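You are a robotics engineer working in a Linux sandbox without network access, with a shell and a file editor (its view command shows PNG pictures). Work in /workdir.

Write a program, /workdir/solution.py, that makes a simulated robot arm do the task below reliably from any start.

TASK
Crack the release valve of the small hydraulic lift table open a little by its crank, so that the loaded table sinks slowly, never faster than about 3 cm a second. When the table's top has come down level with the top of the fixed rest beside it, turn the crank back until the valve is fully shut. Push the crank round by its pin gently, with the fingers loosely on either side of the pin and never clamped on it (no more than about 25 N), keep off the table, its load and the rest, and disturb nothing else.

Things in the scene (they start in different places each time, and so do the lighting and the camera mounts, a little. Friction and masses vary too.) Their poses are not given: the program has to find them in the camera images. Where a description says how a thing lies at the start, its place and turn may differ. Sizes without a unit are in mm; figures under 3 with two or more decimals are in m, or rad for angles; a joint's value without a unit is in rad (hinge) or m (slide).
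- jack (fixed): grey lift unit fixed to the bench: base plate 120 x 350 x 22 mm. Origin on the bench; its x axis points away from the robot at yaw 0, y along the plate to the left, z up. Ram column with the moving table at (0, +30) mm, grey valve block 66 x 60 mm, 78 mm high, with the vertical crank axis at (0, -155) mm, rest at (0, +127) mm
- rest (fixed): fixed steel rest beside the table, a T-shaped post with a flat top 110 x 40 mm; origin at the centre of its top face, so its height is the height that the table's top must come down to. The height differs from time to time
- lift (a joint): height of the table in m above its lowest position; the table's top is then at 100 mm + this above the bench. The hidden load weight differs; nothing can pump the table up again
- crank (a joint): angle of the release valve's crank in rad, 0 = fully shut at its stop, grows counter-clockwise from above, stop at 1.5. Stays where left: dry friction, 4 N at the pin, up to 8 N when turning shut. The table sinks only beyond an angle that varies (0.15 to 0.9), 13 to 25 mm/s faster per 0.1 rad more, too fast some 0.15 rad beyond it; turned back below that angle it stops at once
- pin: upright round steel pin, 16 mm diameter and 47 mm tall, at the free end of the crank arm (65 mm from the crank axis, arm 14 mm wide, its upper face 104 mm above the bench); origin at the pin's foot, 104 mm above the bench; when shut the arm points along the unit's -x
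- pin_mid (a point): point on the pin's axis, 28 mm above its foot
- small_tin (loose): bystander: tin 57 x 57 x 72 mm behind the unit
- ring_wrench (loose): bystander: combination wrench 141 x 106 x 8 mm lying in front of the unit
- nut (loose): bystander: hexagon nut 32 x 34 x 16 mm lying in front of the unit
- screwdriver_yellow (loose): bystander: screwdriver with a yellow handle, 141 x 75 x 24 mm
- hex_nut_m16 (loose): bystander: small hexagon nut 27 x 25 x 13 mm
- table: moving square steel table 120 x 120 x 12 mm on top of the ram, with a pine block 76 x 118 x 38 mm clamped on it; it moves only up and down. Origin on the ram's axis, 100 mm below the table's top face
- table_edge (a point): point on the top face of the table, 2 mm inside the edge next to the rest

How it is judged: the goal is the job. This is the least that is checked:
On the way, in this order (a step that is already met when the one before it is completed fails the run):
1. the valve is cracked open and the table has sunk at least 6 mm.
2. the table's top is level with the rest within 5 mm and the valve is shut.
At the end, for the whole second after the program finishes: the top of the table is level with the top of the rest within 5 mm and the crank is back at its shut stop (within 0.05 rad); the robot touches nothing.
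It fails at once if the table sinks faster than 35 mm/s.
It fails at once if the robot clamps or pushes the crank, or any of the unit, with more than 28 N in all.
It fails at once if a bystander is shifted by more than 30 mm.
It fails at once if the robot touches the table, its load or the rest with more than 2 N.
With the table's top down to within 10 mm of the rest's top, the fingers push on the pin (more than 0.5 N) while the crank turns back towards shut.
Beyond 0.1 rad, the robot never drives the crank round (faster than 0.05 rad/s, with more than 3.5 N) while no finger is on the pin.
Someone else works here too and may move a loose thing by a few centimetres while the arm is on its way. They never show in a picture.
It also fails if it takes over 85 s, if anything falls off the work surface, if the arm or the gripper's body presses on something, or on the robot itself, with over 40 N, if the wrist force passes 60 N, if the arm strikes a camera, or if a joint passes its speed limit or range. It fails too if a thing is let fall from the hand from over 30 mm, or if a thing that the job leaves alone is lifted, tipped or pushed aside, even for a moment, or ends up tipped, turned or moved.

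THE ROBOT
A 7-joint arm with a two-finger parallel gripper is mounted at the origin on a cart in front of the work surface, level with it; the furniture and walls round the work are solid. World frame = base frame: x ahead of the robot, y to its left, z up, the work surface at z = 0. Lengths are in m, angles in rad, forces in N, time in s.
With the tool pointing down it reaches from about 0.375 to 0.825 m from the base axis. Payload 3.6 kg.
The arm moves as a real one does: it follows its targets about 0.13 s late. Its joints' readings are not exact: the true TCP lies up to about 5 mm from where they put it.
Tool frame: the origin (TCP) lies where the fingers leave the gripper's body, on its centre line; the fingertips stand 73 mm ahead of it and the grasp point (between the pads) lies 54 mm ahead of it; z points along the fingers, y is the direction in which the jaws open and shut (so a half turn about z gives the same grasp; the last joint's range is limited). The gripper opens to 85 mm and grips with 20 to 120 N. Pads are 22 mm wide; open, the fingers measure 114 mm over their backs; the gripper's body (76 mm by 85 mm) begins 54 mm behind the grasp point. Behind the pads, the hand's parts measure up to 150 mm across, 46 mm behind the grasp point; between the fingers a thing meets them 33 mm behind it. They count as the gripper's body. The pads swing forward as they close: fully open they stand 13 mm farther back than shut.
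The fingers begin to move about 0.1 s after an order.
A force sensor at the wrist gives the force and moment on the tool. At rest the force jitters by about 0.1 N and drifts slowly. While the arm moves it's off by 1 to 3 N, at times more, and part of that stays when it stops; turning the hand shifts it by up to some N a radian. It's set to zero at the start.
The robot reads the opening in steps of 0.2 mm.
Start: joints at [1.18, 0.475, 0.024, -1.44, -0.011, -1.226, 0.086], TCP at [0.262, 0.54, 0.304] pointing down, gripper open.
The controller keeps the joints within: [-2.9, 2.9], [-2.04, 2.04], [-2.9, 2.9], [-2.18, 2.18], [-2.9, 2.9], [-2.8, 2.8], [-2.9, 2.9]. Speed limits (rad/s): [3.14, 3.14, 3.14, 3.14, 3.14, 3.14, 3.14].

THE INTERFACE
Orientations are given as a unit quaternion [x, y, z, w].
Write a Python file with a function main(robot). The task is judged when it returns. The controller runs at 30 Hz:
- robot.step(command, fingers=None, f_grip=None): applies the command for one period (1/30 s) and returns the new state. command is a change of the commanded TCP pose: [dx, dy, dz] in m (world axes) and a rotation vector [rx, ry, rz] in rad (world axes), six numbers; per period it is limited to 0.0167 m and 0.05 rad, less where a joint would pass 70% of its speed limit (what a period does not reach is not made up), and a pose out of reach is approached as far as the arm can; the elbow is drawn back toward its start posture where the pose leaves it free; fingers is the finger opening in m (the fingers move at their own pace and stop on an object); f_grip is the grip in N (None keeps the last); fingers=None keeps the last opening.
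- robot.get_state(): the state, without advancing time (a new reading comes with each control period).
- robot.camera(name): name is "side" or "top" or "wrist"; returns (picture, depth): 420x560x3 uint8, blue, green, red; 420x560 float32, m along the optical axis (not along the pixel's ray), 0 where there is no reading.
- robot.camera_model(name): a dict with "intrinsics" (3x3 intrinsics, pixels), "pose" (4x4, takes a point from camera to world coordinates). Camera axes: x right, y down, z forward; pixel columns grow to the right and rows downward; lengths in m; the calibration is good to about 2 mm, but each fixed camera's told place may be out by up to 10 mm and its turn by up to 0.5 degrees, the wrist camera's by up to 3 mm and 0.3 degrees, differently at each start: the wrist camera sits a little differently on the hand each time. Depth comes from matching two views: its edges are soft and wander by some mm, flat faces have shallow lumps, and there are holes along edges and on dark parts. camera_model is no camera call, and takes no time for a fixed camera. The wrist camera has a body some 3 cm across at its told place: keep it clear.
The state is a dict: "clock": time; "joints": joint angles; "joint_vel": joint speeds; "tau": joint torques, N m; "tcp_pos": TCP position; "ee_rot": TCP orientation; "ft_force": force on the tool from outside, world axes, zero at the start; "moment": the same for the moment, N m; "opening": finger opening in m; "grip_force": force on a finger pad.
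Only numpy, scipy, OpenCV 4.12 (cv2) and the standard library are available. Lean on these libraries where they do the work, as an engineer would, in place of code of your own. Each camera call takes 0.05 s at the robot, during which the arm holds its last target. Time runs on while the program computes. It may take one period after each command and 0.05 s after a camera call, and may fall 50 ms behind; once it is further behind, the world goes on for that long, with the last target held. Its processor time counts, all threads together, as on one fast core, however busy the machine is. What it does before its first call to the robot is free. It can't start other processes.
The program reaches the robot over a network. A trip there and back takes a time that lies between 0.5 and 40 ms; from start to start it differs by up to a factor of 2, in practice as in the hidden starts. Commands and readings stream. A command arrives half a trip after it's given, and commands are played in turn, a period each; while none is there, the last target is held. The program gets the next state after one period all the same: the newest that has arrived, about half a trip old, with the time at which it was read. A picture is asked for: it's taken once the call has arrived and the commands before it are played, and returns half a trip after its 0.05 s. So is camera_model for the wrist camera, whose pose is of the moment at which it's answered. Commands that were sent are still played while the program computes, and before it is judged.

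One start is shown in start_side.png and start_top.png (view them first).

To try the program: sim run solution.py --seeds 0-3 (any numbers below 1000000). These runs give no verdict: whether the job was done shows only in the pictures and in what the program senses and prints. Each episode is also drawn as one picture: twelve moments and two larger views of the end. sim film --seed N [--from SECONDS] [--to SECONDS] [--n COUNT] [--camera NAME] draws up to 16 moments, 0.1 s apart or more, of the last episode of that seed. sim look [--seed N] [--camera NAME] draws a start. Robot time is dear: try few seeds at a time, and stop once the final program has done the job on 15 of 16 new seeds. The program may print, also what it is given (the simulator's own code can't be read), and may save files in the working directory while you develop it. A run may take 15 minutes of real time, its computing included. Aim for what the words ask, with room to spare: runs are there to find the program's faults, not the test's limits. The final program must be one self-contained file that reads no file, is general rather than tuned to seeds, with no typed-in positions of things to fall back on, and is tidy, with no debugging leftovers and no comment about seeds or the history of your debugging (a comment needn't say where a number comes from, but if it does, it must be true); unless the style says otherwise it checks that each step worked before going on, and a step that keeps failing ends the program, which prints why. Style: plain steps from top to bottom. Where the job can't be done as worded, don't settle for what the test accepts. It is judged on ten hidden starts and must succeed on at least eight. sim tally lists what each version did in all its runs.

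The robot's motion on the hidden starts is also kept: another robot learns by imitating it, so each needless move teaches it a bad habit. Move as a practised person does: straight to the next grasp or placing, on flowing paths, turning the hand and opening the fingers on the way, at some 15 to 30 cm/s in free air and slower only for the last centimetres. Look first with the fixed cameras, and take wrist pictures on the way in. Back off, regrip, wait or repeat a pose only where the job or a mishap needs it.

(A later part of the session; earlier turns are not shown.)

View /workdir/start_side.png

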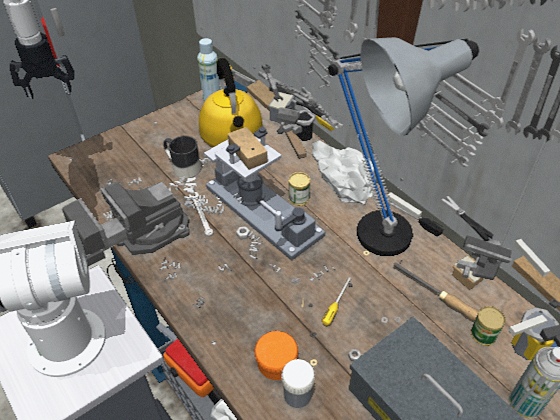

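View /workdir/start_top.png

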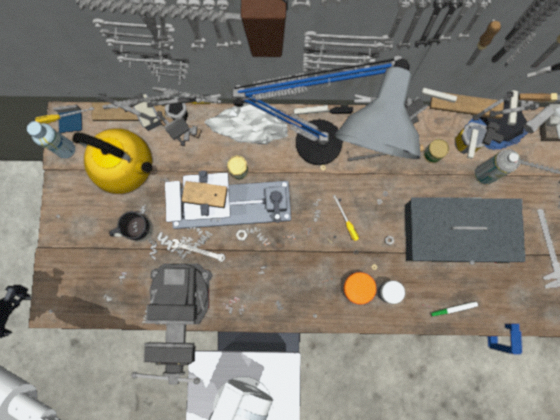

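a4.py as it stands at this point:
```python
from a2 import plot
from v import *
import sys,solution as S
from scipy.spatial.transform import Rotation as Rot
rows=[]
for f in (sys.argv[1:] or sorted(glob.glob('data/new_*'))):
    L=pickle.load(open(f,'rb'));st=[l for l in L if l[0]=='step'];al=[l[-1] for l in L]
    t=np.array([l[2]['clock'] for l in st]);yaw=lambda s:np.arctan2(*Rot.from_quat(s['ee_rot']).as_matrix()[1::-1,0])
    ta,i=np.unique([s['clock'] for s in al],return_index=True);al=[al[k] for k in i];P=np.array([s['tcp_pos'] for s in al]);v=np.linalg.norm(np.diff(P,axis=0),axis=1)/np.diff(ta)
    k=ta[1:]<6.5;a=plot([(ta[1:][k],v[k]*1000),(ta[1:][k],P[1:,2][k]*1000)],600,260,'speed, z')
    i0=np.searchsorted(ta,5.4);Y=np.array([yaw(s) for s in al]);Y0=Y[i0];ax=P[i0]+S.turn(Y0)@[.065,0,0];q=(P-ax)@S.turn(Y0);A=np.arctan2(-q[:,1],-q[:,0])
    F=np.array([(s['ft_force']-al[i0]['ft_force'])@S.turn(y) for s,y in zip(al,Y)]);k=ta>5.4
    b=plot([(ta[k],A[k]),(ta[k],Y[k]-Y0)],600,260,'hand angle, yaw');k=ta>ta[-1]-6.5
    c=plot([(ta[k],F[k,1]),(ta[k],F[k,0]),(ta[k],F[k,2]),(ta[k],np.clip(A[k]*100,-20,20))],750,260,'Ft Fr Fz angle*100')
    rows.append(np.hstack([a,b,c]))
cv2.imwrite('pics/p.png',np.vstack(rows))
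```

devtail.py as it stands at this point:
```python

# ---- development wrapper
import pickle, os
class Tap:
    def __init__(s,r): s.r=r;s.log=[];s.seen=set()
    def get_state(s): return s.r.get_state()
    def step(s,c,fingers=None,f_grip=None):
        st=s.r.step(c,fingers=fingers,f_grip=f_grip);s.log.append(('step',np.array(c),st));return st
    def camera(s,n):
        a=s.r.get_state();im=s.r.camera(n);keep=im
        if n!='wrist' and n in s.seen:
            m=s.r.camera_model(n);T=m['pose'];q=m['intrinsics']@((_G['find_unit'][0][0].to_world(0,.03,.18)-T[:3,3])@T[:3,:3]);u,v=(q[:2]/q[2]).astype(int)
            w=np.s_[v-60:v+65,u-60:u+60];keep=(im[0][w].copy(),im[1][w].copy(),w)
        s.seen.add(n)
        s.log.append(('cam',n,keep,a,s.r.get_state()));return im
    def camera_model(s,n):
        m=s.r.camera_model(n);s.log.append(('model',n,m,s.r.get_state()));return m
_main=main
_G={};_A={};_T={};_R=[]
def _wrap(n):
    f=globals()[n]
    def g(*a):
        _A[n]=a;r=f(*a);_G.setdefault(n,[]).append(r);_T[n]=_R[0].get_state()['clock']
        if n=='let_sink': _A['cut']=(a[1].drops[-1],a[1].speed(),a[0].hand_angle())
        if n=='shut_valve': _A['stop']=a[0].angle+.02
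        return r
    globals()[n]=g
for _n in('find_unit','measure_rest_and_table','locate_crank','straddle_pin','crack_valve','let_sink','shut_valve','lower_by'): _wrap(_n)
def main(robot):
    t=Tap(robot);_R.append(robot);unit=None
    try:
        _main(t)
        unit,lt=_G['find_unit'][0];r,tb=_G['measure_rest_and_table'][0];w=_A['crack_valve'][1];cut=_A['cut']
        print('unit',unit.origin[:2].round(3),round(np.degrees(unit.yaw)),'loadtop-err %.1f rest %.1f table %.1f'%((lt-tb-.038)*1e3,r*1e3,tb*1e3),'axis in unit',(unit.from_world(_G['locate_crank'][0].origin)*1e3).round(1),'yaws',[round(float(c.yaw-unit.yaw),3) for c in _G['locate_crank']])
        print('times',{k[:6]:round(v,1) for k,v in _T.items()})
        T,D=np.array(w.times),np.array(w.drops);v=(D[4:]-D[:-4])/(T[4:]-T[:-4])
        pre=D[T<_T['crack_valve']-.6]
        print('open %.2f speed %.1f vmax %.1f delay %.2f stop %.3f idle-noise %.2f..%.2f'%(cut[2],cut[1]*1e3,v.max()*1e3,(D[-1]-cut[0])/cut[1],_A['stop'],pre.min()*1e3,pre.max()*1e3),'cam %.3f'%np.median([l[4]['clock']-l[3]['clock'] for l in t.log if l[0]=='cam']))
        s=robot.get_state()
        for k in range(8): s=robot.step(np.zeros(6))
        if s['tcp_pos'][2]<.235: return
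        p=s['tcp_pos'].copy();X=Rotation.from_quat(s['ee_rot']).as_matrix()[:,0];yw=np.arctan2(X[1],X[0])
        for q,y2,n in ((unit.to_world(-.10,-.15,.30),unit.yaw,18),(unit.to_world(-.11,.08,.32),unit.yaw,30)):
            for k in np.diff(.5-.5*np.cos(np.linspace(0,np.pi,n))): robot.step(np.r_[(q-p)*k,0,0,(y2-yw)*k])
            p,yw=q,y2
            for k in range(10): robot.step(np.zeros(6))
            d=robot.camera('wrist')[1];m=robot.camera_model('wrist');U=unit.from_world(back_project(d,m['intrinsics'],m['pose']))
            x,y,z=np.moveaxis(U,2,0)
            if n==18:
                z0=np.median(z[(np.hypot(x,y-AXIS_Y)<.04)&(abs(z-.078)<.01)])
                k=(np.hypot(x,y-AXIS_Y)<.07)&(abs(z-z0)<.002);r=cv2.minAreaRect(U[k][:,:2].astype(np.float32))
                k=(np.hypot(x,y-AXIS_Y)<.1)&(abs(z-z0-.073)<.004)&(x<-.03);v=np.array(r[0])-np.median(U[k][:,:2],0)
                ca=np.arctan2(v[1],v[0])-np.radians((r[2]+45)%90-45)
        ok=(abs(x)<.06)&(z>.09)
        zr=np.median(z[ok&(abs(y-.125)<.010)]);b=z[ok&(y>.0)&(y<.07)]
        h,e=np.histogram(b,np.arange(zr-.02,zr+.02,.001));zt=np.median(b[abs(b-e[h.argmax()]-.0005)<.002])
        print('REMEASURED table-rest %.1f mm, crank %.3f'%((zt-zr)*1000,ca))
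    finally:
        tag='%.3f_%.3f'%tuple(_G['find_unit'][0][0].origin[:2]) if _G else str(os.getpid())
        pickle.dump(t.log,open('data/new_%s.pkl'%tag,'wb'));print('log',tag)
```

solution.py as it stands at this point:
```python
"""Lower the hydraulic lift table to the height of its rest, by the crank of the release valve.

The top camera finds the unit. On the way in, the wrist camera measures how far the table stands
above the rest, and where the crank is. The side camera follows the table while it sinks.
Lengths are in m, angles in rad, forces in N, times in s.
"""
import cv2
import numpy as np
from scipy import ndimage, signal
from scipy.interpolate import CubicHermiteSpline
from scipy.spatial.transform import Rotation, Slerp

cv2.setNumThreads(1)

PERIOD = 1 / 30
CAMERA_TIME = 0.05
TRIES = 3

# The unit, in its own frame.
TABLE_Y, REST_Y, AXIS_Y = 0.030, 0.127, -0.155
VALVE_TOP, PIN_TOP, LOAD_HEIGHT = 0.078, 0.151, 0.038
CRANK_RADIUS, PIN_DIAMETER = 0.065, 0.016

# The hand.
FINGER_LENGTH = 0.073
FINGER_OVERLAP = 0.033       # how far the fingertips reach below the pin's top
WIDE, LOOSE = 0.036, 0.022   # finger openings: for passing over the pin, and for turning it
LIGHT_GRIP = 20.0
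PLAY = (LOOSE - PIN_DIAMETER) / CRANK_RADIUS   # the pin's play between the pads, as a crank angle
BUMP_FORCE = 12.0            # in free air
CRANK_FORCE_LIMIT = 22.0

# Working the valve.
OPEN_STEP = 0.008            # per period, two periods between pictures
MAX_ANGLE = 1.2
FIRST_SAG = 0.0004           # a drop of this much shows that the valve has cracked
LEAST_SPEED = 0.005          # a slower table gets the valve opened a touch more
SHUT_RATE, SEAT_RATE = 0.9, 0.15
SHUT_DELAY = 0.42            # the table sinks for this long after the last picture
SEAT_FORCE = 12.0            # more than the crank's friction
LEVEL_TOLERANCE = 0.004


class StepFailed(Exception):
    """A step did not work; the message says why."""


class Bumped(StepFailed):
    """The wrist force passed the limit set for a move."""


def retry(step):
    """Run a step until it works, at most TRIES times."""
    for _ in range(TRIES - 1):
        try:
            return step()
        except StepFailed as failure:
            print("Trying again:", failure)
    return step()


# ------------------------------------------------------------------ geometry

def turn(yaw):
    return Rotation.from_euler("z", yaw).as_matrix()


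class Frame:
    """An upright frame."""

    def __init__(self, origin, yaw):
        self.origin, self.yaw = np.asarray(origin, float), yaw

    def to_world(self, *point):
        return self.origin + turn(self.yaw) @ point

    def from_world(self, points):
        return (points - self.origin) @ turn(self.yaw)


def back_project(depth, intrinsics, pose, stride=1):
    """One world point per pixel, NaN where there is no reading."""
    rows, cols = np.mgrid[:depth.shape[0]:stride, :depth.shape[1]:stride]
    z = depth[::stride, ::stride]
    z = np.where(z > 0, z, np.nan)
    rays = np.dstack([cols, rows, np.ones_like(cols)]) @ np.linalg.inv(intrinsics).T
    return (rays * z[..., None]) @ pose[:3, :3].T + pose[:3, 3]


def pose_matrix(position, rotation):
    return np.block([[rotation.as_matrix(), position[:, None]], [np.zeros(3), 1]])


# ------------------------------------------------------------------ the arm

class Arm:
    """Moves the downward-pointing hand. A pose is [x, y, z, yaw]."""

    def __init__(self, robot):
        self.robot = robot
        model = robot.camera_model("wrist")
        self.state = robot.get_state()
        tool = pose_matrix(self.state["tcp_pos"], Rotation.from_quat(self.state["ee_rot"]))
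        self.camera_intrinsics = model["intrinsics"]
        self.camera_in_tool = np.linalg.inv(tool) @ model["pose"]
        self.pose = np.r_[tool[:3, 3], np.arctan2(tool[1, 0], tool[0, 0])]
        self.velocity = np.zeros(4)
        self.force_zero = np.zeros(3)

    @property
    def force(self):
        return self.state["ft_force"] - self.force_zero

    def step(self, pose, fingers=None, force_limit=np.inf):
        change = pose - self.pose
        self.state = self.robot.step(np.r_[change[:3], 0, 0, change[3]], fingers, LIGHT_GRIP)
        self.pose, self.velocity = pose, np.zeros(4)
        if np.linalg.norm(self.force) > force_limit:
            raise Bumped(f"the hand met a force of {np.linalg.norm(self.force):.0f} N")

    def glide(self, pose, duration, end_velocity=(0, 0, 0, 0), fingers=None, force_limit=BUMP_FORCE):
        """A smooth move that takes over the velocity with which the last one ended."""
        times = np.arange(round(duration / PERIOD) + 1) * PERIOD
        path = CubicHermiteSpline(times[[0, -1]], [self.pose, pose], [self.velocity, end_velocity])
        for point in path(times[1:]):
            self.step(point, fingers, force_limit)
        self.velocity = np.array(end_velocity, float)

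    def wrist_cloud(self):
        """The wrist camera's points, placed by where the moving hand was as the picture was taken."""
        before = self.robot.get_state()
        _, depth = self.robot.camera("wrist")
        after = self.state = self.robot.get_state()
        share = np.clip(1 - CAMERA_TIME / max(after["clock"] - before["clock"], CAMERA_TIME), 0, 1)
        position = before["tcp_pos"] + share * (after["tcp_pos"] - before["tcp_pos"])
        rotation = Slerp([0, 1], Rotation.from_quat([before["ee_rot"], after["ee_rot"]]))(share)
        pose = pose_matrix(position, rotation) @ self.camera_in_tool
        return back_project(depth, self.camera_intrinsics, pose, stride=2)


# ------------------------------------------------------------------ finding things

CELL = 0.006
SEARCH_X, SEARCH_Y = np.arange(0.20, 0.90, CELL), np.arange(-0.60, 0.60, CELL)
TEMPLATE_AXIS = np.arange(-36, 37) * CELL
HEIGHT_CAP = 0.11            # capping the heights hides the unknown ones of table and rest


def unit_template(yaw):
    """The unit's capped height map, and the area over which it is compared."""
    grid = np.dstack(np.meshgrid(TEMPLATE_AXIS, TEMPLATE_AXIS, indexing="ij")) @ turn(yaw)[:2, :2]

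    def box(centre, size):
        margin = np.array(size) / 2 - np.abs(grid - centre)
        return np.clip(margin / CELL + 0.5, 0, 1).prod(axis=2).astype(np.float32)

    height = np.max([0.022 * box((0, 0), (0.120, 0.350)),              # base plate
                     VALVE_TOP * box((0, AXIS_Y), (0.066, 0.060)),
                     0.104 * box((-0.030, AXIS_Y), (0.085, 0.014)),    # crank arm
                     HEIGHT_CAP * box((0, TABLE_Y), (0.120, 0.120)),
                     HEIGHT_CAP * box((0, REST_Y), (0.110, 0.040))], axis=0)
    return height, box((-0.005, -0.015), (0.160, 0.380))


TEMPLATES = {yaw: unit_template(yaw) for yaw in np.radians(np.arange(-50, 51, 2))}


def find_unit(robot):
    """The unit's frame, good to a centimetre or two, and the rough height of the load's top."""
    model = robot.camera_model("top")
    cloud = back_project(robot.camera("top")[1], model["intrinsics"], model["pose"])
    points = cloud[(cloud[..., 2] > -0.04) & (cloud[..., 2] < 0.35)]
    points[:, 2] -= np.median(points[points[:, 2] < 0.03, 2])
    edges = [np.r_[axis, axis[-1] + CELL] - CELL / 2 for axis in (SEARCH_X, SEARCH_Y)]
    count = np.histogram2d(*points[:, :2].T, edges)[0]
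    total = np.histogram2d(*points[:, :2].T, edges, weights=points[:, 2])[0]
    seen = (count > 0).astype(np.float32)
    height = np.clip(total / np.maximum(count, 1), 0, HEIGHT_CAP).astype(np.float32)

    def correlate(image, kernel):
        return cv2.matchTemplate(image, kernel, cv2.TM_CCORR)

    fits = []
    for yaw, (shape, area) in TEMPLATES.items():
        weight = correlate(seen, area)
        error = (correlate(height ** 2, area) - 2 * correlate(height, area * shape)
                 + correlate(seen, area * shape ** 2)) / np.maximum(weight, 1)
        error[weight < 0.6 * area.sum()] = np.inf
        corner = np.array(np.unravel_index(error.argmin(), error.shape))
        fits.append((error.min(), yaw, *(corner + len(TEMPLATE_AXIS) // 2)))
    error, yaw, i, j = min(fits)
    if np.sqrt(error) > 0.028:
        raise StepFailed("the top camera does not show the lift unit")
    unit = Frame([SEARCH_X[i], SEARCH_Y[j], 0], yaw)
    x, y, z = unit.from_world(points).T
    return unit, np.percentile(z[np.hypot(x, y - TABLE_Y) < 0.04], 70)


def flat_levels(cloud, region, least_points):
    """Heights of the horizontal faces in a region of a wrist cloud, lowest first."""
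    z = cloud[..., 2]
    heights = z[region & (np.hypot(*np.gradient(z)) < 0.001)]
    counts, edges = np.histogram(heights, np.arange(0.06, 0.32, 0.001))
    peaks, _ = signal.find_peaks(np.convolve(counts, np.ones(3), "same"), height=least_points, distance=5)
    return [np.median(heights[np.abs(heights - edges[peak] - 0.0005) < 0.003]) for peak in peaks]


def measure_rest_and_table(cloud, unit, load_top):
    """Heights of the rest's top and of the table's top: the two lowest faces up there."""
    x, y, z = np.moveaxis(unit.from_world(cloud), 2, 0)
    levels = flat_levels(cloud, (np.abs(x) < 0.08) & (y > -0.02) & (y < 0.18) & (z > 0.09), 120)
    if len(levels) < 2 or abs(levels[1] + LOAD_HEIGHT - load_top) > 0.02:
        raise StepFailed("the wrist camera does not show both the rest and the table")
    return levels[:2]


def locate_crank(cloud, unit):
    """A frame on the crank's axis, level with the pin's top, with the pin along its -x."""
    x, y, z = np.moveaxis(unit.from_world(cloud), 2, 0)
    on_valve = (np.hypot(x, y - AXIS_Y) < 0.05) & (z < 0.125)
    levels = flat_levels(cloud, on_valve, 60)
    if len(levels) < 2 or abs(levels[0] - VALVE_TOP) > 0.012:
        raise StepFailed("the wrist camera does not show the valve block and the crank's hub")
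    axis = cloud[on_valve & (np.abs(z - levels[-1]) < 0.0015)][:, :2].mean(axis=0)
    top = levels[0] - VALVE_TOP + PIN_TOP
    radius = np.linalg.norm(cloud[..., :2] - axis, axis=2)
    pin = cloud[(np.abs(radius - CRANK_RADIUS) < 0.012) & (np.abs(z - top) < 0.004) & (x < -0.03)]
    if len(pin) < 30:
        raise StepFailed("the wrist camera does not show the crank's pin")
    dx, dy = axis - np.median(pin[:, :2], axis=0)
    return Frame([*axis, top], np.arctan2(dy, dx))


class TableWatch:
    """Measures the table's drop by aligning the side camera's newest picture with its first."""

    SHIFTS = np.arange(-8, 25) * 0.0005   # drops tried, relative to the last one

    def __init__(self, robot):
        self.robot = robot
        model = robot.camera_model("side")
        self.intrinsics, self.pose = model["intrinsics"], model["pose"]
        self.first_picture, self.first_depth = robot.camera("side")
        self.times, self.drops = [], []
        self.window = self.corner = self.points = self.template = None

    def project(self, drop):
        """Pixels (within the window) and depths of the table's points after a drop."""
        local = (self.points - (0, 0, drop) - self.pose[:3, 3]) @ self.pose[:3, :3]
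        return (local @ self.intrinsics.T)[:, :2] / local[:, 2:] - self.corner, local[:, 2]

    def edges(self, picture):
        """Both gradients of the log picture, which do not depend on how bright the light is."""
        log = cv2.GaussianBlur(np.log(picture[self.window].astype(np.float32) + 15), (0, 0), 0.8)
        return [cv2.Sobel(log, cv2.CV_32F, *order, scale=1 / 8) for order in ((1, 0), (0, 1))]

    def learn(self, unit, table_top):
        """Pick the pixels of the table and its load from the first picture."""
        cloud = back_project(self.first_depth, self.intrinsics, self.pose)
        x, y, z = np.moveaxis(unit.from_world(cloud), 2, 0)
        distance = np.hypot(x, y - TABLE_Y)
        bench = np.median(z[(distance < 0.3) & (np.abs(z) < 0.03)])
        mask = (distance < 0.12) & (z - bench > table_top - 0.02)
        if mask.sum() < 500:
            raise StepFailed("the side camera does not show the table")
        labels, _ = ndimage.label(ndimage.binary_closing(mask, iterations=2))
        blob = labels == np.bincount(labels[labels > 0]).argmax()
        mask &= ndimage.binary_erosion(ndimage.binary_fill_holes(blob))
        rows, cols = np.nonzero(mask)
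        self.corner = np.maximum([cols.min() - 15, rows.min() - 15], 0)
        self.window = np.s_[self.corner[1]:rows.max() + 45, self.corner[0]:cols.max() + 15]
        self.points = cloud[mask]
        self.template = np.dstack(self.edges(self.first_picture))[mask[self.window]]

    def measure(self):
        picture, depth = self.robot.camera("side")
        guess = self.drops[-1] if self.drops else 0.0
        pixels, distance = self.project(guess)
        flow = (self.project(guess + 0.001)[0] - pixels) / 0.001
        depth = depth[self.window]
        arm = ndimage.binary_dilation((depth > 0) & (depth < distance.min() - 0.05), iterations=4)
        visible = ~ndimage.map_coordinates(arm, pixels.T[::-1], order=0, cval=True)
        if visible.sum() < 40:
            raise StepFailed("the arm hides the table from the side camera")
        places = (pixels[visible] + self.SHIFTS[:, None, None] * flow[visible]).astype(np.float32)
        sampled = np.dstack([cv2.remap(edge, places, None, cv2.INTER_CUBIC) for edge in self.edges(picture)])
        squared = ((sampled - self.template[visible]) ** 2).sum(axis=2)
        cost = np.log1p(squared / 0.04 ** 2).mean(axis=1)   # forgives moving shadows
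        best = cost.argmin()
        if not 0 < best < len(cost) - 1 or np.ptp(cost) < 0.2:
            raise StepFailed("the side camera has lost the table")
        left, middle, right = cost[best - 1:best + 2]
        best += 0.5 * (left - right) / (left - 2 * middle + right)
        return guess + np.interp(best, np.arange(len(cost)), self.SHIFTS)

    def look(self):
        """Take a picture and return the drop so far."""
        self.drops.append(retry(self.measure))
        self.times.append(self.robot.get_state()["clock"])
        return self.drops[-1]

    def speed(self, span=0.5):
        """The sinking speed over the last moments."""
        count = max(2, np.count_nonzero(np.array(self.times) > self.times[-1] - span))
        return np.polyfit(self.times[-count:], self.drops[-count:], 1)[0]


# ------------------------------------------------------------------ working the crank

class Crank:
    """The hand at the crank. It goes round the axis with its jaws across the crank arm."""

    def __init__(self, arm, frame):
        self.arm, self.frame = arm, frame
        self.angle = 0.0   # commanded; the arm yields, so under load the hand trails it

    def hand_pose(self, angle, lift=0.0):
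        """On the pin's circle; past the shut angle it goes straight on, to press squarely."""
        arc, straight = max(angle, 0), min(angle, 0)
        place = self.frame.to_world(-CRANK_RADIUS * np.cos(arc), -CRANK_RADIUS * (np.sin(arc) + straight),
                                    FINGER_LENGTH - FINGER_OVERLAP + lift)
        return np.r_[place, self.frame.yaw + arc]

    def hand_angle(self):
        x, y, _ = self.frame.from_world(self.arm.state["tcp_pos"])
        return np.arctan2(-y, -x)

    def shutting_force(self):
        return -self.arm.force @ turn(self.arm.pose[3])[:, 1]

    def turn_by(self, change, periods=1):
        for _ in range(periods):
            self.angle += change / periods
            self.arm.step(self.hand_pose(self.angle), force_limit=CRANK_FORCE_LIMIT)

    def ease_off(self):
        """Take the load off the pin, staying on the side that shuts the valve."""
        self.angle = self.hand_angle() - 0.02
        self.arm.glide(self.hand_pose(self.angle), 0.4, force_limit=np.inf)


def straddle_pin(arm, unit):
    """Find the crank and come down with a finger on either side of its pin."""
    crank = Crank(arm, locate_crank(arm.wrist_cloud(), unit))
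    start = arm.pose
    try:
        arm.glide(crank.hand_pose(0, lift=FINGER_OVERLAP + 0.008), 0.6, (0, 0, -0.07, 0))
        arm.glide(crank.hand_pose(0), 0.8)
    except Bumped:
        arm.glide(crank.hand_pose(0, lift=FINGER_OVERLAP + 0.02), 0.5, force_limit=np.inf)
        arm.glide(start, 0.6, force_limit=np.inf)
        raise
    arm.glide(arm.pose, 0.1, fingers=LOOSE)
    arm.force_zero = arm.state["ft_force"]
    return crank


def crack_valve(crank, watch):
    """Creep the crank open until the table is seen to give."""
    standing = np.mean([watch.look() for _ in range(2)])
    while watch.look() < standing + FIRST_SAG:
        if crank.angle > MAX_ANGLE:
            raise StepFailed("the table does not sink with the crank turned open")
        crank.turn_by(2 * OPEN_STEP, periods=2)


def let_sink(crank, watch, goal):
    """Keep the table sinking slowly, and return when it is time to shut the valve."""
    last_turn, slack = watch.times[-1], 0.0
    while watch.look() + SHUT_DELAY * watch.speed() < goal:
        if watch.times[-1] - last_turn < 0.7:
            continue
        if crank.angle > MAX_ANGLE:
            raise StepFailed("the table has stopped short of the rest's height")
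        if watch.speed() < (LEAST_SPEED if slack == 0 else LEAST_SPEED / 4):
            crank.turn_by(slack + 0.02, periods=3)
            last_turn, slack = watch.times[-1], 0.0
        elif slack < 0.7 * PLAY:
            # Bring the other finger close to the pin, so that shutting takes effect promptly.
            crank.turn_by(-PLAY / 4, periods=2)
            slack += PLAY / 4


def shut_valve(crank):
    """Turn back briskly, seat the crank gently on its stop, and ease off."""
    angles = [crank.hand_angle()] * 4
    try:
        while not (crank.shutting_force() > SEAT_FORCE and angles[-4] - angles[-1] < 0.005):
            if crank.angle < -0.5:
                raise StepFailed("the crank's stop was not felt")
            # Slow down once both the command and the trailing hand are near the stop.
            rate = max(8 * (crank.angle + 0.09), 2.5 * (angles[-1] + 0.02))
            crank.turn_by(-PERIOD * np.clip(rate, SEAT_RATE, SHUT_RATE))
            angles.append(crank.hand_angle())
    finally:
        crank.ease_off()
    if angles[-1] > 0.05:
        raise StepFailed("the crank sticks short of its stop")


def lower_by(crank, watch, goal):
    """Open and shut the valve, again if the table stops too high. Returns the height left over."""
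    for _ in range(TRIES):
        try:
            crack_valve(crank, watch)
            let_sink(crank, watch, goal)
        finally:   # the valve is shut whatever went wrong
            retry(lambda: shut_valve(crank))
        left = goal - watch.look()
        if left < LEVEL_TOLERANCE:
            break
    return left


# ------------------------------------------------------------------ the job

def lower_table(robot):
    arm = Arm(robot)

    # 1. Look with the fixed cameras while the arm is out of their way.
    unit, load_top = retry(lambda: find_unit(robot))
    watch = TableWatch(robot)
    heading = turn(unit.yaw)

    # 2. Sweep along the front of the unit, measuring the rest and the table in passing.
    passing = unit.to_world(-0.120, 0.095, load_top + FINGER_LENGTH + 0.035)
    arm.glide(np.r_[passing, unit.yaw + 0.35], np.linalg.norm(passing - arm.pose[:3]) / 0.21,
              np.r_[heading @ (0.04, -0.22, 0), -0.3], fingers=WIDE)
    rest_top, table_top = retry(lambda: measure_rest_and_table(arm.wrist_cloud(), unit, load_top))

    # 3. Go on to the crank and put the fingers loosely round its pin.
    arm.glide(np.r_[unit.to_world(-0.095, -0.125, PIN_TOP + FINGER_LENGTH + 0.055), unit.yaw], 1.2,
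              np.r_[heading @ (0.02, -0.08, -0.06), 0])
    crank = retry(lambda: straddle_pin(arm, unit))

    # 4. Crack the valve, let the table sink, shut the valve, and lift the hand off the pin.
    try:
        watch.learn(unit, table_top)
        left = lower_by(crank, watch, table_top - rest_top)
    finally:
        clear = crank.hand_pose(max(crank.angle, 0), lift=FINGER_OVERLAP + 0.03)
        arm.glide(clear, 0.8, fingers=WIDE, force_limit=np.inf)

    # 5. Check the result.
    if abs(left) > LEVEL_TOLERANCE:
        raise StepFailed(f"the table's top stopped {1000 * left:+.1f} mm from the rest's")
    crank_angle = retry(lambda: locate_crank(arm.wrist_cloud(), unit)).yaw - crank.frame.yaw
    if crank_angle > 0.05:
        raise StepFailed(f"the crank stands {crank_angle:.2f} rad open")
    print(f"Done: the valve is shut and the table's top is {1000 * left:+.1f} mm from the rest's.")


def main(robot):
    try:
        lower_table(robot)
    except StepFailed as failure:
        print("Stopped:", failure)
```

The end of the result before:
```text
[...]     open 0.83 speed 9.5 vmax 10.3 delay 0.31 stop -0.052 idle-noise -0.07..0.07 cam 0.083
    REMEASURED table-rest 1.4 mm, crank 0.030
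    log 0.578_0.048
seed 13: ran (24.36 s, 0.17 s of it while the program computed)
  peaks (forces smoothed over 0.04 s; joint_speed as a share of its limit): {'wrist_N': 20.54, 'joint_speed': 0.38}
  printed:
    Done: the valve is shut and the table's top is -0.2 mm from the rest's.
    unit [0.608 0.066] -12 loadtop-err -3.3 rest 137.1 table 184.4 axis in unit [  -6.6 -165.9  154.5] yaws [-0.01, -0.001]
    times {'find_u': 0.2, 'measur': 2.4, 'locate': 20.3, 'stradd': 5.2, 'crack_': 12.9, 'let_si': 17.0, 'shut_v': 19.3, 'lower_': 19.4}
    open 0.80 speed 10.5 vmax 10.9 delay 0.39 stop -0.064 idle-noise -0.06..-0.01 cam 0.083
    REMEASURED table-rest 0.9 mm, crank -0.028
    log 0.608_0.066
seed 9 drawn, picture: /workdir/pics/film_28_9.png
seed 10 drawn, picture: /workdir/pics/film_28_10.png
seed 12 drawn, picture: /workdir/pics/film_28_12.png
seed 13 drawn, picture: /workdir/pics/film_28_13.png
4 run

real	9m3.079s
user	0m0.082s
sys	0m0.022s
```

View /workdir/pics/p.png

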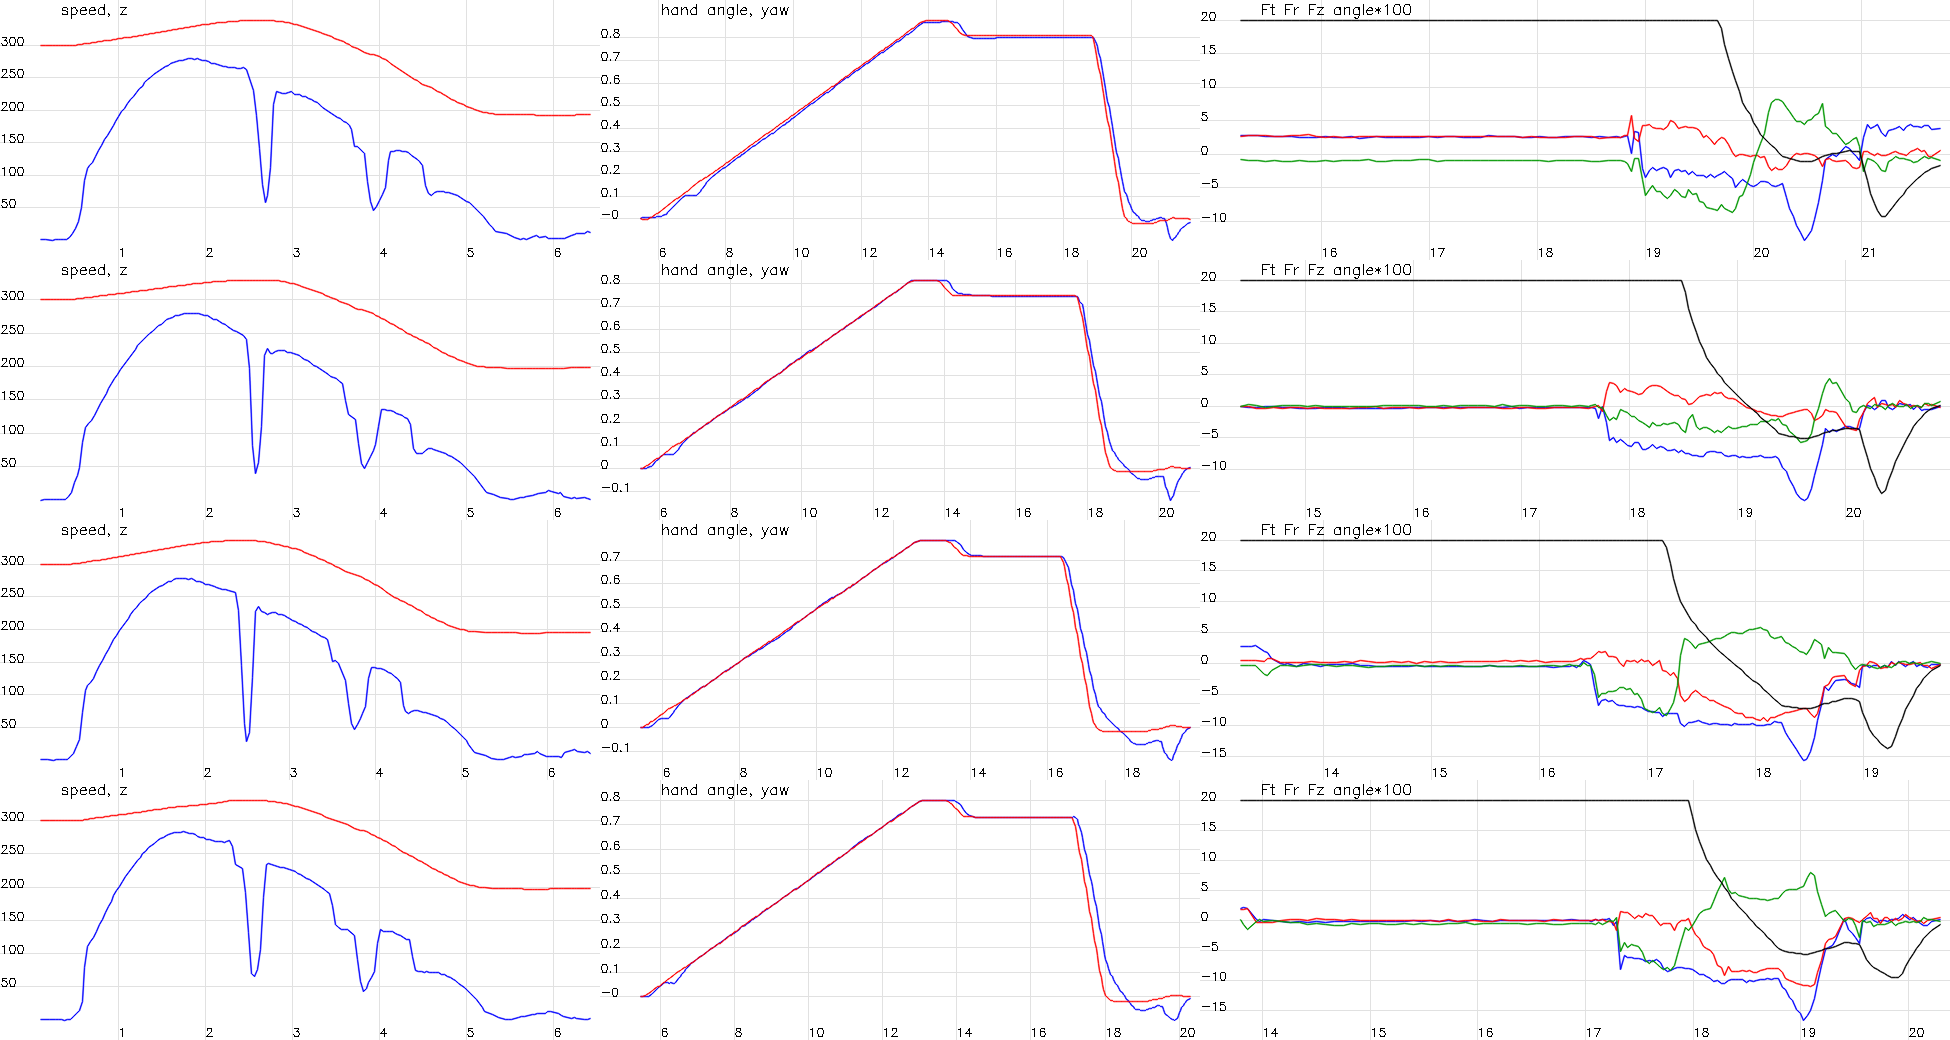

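```bash
cd /workdir; python3 - <<'E'
s=open('solution.py').read()
def rep(a,b):
    global s
    assert s.count(a)==1,a
    s=s.replace(a,b)
rep("SHUT_DELAY = 0.42 ","SHUT_DELAY = 0.38 ")
rep("CRANK_FORCE_LIMIT = 22.0","CRANK_FORCE_LIMIT = 23.0")
rep('''        """Take the load off the pin, staying on the side that shuts the valve."""
        self.angle = self.hand_angle() - 0.02''','''        """Take the load off the pin by bringing the command back to where the hand is."""
        self.angle = self.hand_angle() + 0.01''')
rep("angles[-4] - angles[-1] < 0.005):","angles[-4] - angles[-1] < 0.008):")
rep('''    angles = [crank.hand_angle()] * 4
    try:
        while not (crank.shutting_force() > SEAT_FORCE and angles[-4] - angles[-1] < 0.008):
''','''    angles = [crank.hand_angle()] * 4
    try:
        # The crank is on its stop once the hand stalls while pushing harder than friction needs.
        while crank.shutting_force() < SEAT_FORCE or angles[-4] - angles[-1] > 0.008:
''')
open('solution.py','w').write(s)
E
sed -i "s/a\[0\].angle+.02/a[0].angle-.01/" devtail.py
mv data/new_* data/old; cat solution.py devtail.py > dev.py; sed 's/^SHUT_DELAY = 0.38/SHUT_DELAY = 0.95/; s/^        left = goal - watch.look()/&; print("left",left); globals()["SHUT_DELAY"]=.38/' dev.py > dev2.py; sim run dev2.py --seeds 8 & sim run dev.py --seeds 13; wait; python3 a4.py
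```

View /workdir/pics/p.png

```text
seed 13: ran (24.07 s, 0.12 s of it while the program computed)
  peaks (forces smoothed over 0.04 s; joint_speed as a share of its limit): {'wrist_N': 19.65, 'joint_speed': 0.35}
  printed:
    Done: the valve is shut and the table's top is -1.0 mm from the rest's.
    unit [0.608 0.066] -12 loadtop-err -3.4 rest 137.1 table 184.4 axis in unit [  -6.7 -165.9  154.5] yaws [-0.007, -0.005]
    times {'find_u': 0.2, 'measur': 2.4, 'locate': 20.0, 'stradd': 5.2, 'crack_': 12.9, 'let_si': 16.7, 'shut_v': 19.0, 'lower_': 19.1}
    open 0.80 speed 11.3 vmax 12.6 delay 0.40 stop -0.066 idle-noise -0.07..-0.01 cam 0.083
    REMEASURED table-rest 0.1 mm, crank 0.000
    log 0.608_0.066
seed 13 drawn, picture: /workdir/pics/film_30_13.png
1 run
seed 8: ran (27.6 s, 0.15 s of it while the program computed)
  peaks (forces smoothed over 0.04 s; joint_speed as a share of its limit): {'wrist_N': 16.37, 'joint_speed': 0.42}
  printed:
    left 0.006306064498729724
    left -0.0025569473582993246
    Done: the valve is shut and the table's top is -2.6 mm from the rest's.
    unit [0.56 0.09] 0 loadtop-err -1.7 rest 130.5 table 184.8 axis in unit [  -5.4 -158.7  151.8] yaws [0.0, 0.005]
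    times {'find_u': 0.2, 'measur': 2.3, 'locate': 23.6, 'stradd': 5.1, 'crack_': 20.5, 'let_si': 20.7, 'shut_v': 22.6, 'lower_': 22.7}
    open 0.49 speed 8.2 vmax 13.2 delay 0.69 stop -0.040 idle-noise -0.04..48.05 cam 0.083
    REMEASURED table-rest -2.1 mm, crank -0.018
    log 0.560_0.090
seed 8 drawn, picture: /workdir/pics/film_29_8.png
1 run
```

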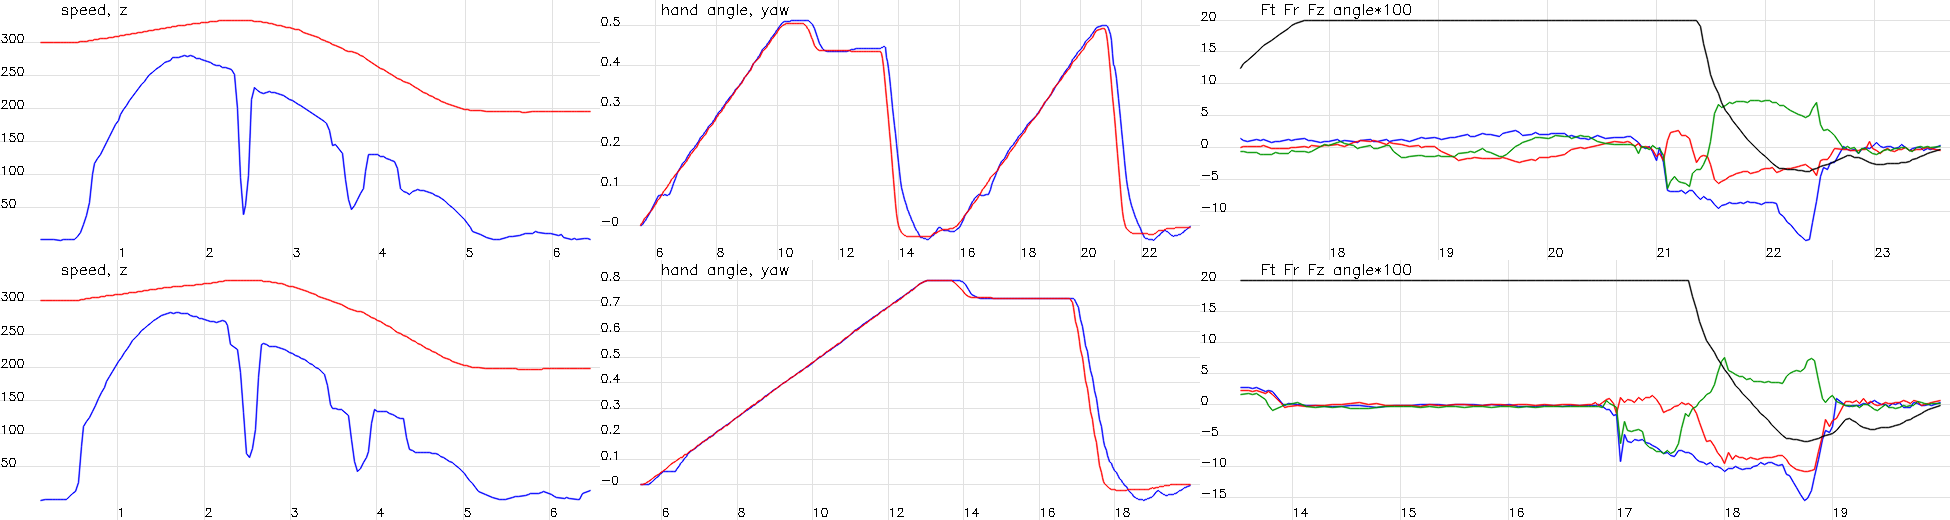

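```bash
cd /workdir; sed -n '/working the crank/,$p' solution.py; time sim run solution.py --seeds 100-107
```

```text
# ------------------------------------------------------------------ working the crank

class Crank:
    """The hand at the crank. It goes round the axis with its jaws across the crank arm."""

    def __init__(self, arm, frame):
        self.arm, self.frame = arm, frame
        self.angle = 0.0   # commanded; the arm yields, so under load the hand trails it

    def hand_pose(self, angle, lift=0.0):
        """On the pin's circle; past the shut angle it goes straight on, to press squarely."""
        arc, straight = max(angle, 0), min(angle, 0)
        place = self.frame.to_world(-CRANK_RADIUS * np.cos(arc), -CRANK_RADIUS * (np.sin(arc) + straight),
                                    FINGER_LENGTH - FINGER_OVERLAP + lift)
        return np.r_[place, self.frame.yaw + arc]

    def hand_angle(self):
        x, y, _ = self.frame.from_world(self.arm.state["tcp_pos"])
        return np.arctan2(-y, -x)

    def shutting_force(self):
        return -self.arm.force @ turn(self.arm.pose[3])[:, 1]

    def turn_by(self, change, periods=1):
        for _ in range(periods):
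            self.angle += change / periods
            self.arm.step(self.hand_pose(self.angle), force_limit=CRANK_FORCE_LIMIT)

    def ease_off(self):
        """Take the load off the pin by bringing the command back to where the hand is."""
        self.angle = self.hand_angle() + 0.01
        self.arm.glide(self.hand_pose(self.angle), 0.4, force_limit=np.inf)


def straddle_pin(arm, unit):
    """Find the crank and come down with a finger on either side of its pin."""
    crank = Crank(arm, locate_crank(arm.wrist_cloud(), unit))
    start = arm.pose
    try:
        arm.glide(crank.hand_pose(0, lift=FINGER_OVERLAP + 0.008), 0.6, (0, 0, -0.07, 0))
        arm.glide(crank.hand_pose(0), 0.8)
    except Bumped:
        arm.glide(crank.hand_pose(0, lift=FINGER_OVERLAP + 0.02), 0.5, force_limit=np.inf)
        arm.glide(start, 0.6, force_limit=np.inf)
        raise
    arm.glide(arm.pose, 0.1, fingers=LOOSE)
    arm.force_zero = arm.state["ft_force"]
    return crank


def crack_valve(crank, watch):
    """Creep the crank open until the table is seen to give."""
    standing = np.mean([watch.look() for _ in range(2)])
    while watch.look() < standing + FIRST_SAG:
        if crank.angle > MAX_ANGLE:
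            raise StepFailed("the table does not sink with the crank turned open")
        crank.turn_by(2 * OPEN_STEP, periods=2)


def let_sink(crank, watch, goal):
    """Keep the table sinking slowly, and return when it is time to shut the valve."""
    last_turn, slack = watch.times[-1], 0.0
    while watch.look() + SHUT_DELAY * watch.speed() < goal:
        if watch.times[-1] - last_turn < 0.7:
            continue
        if crank.angle > MAX_ANGLE:
            raise StepFailed("the table has stopped short of the rest's height")
        if watch.speed() < (LEAST_SPEED if slack == 0 else LEAST_SPEED / 4):
            crank.turn_by(slack + 0.02, periods=3)
            last_turn, slack = watch.times[-1], 0.0
        elif slack < 0.7 * PLAY:
            # Bring the other finger close to the pin, so that shutting takes effect promptly.
            crank.turn_by(-PLAY / 4, periods=2)
            slack += PLAY / 4


def shut_valve(crank):
    """Turn back briskly, seat the crank gently on its stop, and ease off."""
    angles = [crank.hand_angle()] * 4
    try:
        # The crank is on its stop once the hand stalls while pushing harder than friction needs.
        while crank.shutting_force() < SEAT_FORCE or angles[-4] - angles[-1] > 0.008:
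            if crank.angle < -0.5:
                raise StepFailed("the crank's stop was not felt")
            # Slow down once both the command and the trailing hand are near the stop.
            rate = max(8 * (crank.angle + 0.09), 2.5 * (angles[-1] + 0.02))
            crank.turn_by(-PERIOD * np.clip(rate, SEAT_RATE, SHUT_RATE))
            angles.append(crank.hand_angle())
    finally:
        crank.ease_off()
    if angles[-1] > 0.05:
        raise StepFailed("the crank sticks short of its stop")


def lower_by(crank, watch, goal):
    """Open and shut the valve, again if the table stops too high. Returns the height left over."""
    for _ in range(TRIES):
        try:
            crack_valve(crank, watch)
            let_sink(crank, watch, goal)
        finally:   # the valve is shut whatever went wrong
            retry(lambda: shut_valve(crank))
        left = goal - watch.look()
        if left < LEVEL_TOLERANCE:
            break
    return left


# ------------------------------------------------------------------ the job

def lower_table(robot):
    arm = Arm(robot)

    # 1. Look with the fixed cameras while the arm is out of their way.
    unit, load_top = retry(lambda: find_unit(robot))
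    watch = TableWatch(robot)
    heading = turn(unit.yaw)

    # 2. Sweep along the front of the unit, measuring the rest and the table in passing.
    passing = unit.to_world(-0.120, 0.095, load_top + FINGER_LENGTH + 0.035)
    arm.glide(np.r_[passing, unit.yaw + 0.35], np.linalg.norm(passing - arm.pose[:3]) / 0.21,
              np.r_[heading @ (0.04, -0.22, 0), -0.3], fingers=WIDE)
    rest_top, table_top = retry(lambda: measure_rest_and_table(arm.wrist_cloud(), unit, load_top))

    # 3. Go on to the crank and put the fingers loosely round its pin.
    arm.glide(np.r_[unit.to_world(-0.095, -0.125, PIN_TOP + FINGER_LENGTH + 0.055), unit.yaw], 1.2,
              np.r_[heading @ (0.02, -0.08, -0.06), 0])
    crank = retry(lambda: straddle_pin(arm, unit))

    # 4. Crack the valve, let the table sink, shut the valve, and lift the hand off the pin.
    try:
        watch.learn(unit, table_top)
        left = lower_by(crank, watch, table_top - rest_top)
    finally:
        clear = crank.hand_pose(max(crank.angle, 0), lift=FINGER_OVERLAP + 0.03)
        arm.glide(clear, 0.8, fingers=WIDE, force_limit=np.inf)

    # 5. Check the result.
    if abs(left) > LEVEL_TOLERANCE:
        raise StepFailed(f"the table's top stopped {1000 * left:+.1f} mm from the rest's")
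    crank_angle = retry(lambda: locate_crank(arm.wrist_cloud(), unit)).yaw - crank.frame.yaw
    if crank_angle > 0.05:
        raise StepFailed(f"the crank stands {crank_angle:.2f} rad open")
    print(f"Done: the valve is shut and the table's top is {1000 * left:+.1f} mm from the rest's.")


def main(robot):
    try:
        lower_table(robot)
    except StepFailed as failure:
        print("Stopped:", failure)
seed 100: ran (19.62 s, 0.06 s of it while the program computed)
  peaks (forces smoothed over 0.04 s; joint_speed as a share of its limit): {'wrist_N': 19.48, 'joint_speed': 0.36}
  printed:
    Done: the valve is shut and the table's top is -0.5 mm from the rest's.
seed 101: ran (19.0 s, 0.07 s of it while the program computed)
  peaks (forces smoothed over 0.04 s; joint_speed as a share of its limit): {'wrist_N': 16.47, 'joint_speed': 0.31}
  printed:
    Done: the valve is shut and the table's top is -0.0 mm from the rest's.
seed 102: ran (17.51 s, 0.07 s of it while the program computed)
  peaks (forces smoothed over 0.04 s; joint_speed as a share of its limit): {'wrist_N': 19.57, 'joint_speed': 0.38}
  printed:
    Done: the valve is shut and the table's top is -1.5 mm from the rest's.
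seed 103: ran (21.28 s, 0.07 s of it while the program computed)
  peaks (forces smoothed over 0.04 s; joint_speed as a share of its limit): {'wrist_N': 15.57, 'joint_speed': 0.33}
  printed:
    Done: the valve is shut and the table's top is +0.2 mm from the rest's.
seed 104: ran (19.4 s, 0.06 s of it while the program computed)
  peaks (forces smoothed over 0.04 s; joint_speed as a share of its limit): {'wrist_N': 18.24, 'joint_speed': 0.39}
  printed:
    Done: the valve is shut and the table's top is -0.3 mm from the rest's.
seed 105: ran (19.72 s)
  peaks (forces smoothed over 0.04 s; joint_speed as a share of its limit): {'wrist_N': 16.32, 'joint_speed': 0.36}
  printed:
    Done: the valve is shut and the table's top is -0.4 mm from the rest's.
seed 106: ran (22.3 s, 0.06 s of it while the program computed)
  peaks (forces smoothed over 0.04 s; joint_speed as a share of its limit): {'wrist_N': 16.13, 'joint_speed': 0.31}
  printed:
    Done: the valve is shut and the table's top is +0.0 mm from the rest's.
seed 107: ran (22.37 s, 0.07 s of it while the program computed)
  peaks (forces smoothed over 0.04 s; joint_speed as a share of its limit): {'wrist_N': 14.36, 'joint_speed': 0.31}
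  printed:
    Done: the valve is shut and the table's top is +0.1 mm from the rest's.
seed 100 drawn, picture: /workdir/pics/film_38_100.png
seed 101 drawn, picture: /workdir/pics/film_38_101.png
seed 102 drawn, picture: /workdir/pics/film_38_102.png
seed 103 drawn, picture: /workdir/pics/film_38_103.png
seed 104 drawn, picture: /workdir/pics/film_38_104.png
seed 105 drawn, picture: /workdir/pics/film_38_105.png
seed 106 drawn, picture: /workdir/pics/film_38_106.png
seed 107 drawn, picture: /workdir/pics/film_38_107.png
8 run

real	15m21.275s
user	0m0.078s
sys	0m0.017s
```

```bash
cd /workdir; time sim run solution.py --seeds 108-115; sim tally
```

View /workdir/pics/film_38_102.png

```text
seed 108: ran (23.48 s, 0.07 s of it while the program computed)
  peaks (forces smoothed over 0.04 s; joint_speed as a share of its limit): {'wrist_N': 16.17, 'joint_speed': 0.33}
  printed:
    Done: the valve is shut and the table's top is +0.0 mm from the rest's.
seed 109: ran (19.47 s)
  peaks (forces smoothed over 0.04 s; joint_speed as a share of its limit): {'wrist_N': 19.26, 'joint_speed': 0.33}
  printed:
    Done: the valve is shut and the table's top is -0.4 mm from the rest's.
seed 110: ran (19.97 s)
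  peaks (forces smoothed over 0.04 s; joint_speed as a share of its limit): {'wrist_N': 16.17, 'joint_speed': 0.33}
  printed:
    Done: the valve is shut and the table's top is -0.1 mm from the rest's.
seed 111: ran (18.57 s, 0.07 s of it while the program computed)
  peaks (forces smoothed over 0.04 s; joint_speed as a share of its limit): {'wrist_N': 15.23, 'joint_speed': 0.3}
  printed:
    Done: the valve is shut and the table's top is -0.3 mm from the rest's.
seed 112: ran (20.02 s)
  peaks (forces smoothed over 0.04 s; joint_speed as a share of its limit): {'wrist_N': 17.43, 'joint_speed': 0.36}
  printed:
    Done: the valve is shut and the table's top is +0.2 mm from the rest's.
seed 113: ran (18.57 s, 0.05 s of it while the program computed)
  peaks (forces smoothed over 0.04 s; joint_speed as a share of its limit): {'wrist_N': 16.91, 'joint_speed': 0.4}
  printed:
    Done: the valve is shut and the table's top is -0.7 mm from the rest's.
seed 114: ran (21.15 s, 0.08 s of it while the program computed)
  peaks (forces smoothed over 0.04 s; joint_speed as a share of its limit): {'wrist_N': 15.75, 'joint_speed': 0.31}
  printed:
    Done: the valve is shut and the table's top is -0.1 mm from the rest's.
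seed 115: ran (20.92 s, 0.14 s of it while the program computed)
  peaks (forces smoothed over 0.04 s; joint_speed as a share of its limit): {'wrist_N': 16.74, 'joint_speed': 0.39}
  printed:
    Done: the valve is shut and the table's top is -0.0 mm from the rest's.
seed 108 drawn, picture: /workdir/pics/film_46_108.png
seed 109 drawn, picture: /workdir/pics/film_46_109.png
seed 110 drawn, picture: /workdir/pics/film_46_110.png
seed 111 drawn, picture: /workdir/pics/film_46_111.png
seed 112 drawn, picture: /workdir/pics/film_46_112.png
seed 113 drawn, picture: /workdir/pics/film_46_113.png
seed 114 drawn, picture: /workdir/pics/film_46_114.png
seed 115 drawn, picture: /workdir/pics/film_46_115.png
8 run
version 1, cap.py: 6 runs, on seeds 0-5; peak wrist force 0 N, highest fall 0 mm, largest shift of a thing to be left alone 0 mm
version 2, ex1.py: 2 runs, on seeds 0,2; peak wrist force 2 N, highest fall 0 mm, largest shift of a thing to be left alone 0 mm
version 3, dev.py: 3 runs, on seeds 0-1,3; peak wrist force 54 N, highest fall 0 mm, largest shift of a thing to be left alone 0 mm
version 4, dev.py: 3 runs, on seeds 0-2; peak wrist force 18 N, highest fall 0 mm, largest shift of a thing to be left alone 0 mm
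version 5, dev.py: 4 runs, on seeds 2-5; peak wrist force 17 N, highest fall 0 mm, largest shift of a thing to be left alone 0 mm
version 6, dev.py: 6 runs, on seeds 6-11; peak wrist force 20 N, highest fall 0 mm, largest shift of a thing to be left alone 0 mm
version 7, dev.py: 4 runs, on seeds 9-10,12-13; peak wrist force 20 N, highest fall 0 mm, largest shift of a thing to be left alone 0 mm
version 8, dev.py: 1 runs, on seeds 13; peak wrist force 20 N, highest fall 0 mm, largest shift of a thing to be left alone 0 mm
version 9, dev2.py: 1 runs, on seeds 8; peak wrist force 16 N, highest fall 0 mm, largest shift of a thing to be left alone 0 mm
version 10, solution.py as it stands: 16 runs, on seeds 100-115; peak wrist force 20 N, highest fall 0 mm, largest shift of a thing to be left alone 0 mm

real	10m19.864s
user	0m0.043s
sys	0m0.022s
```

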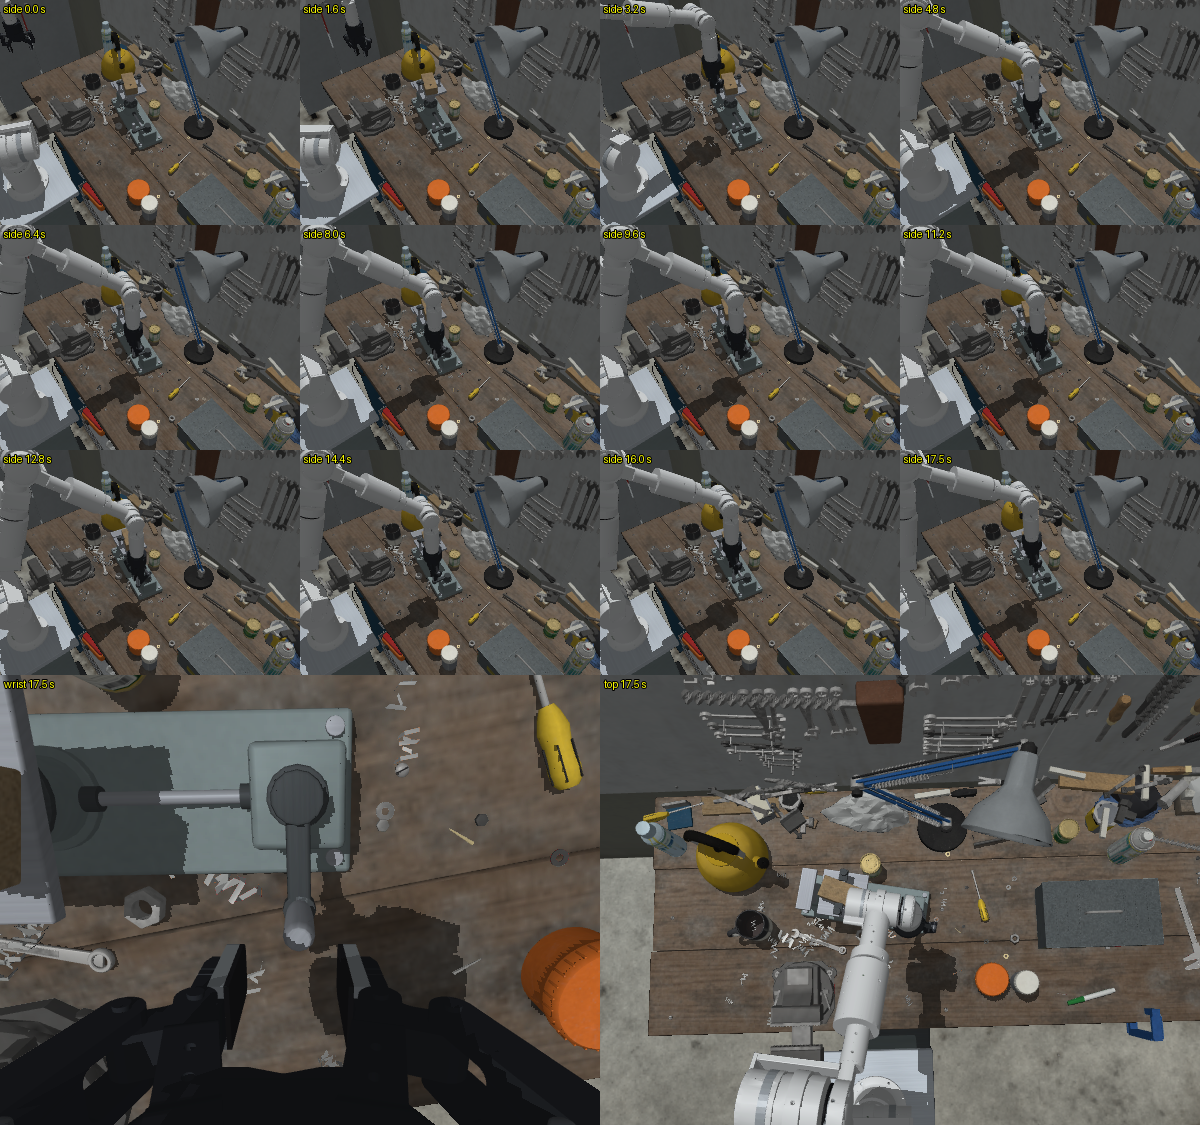

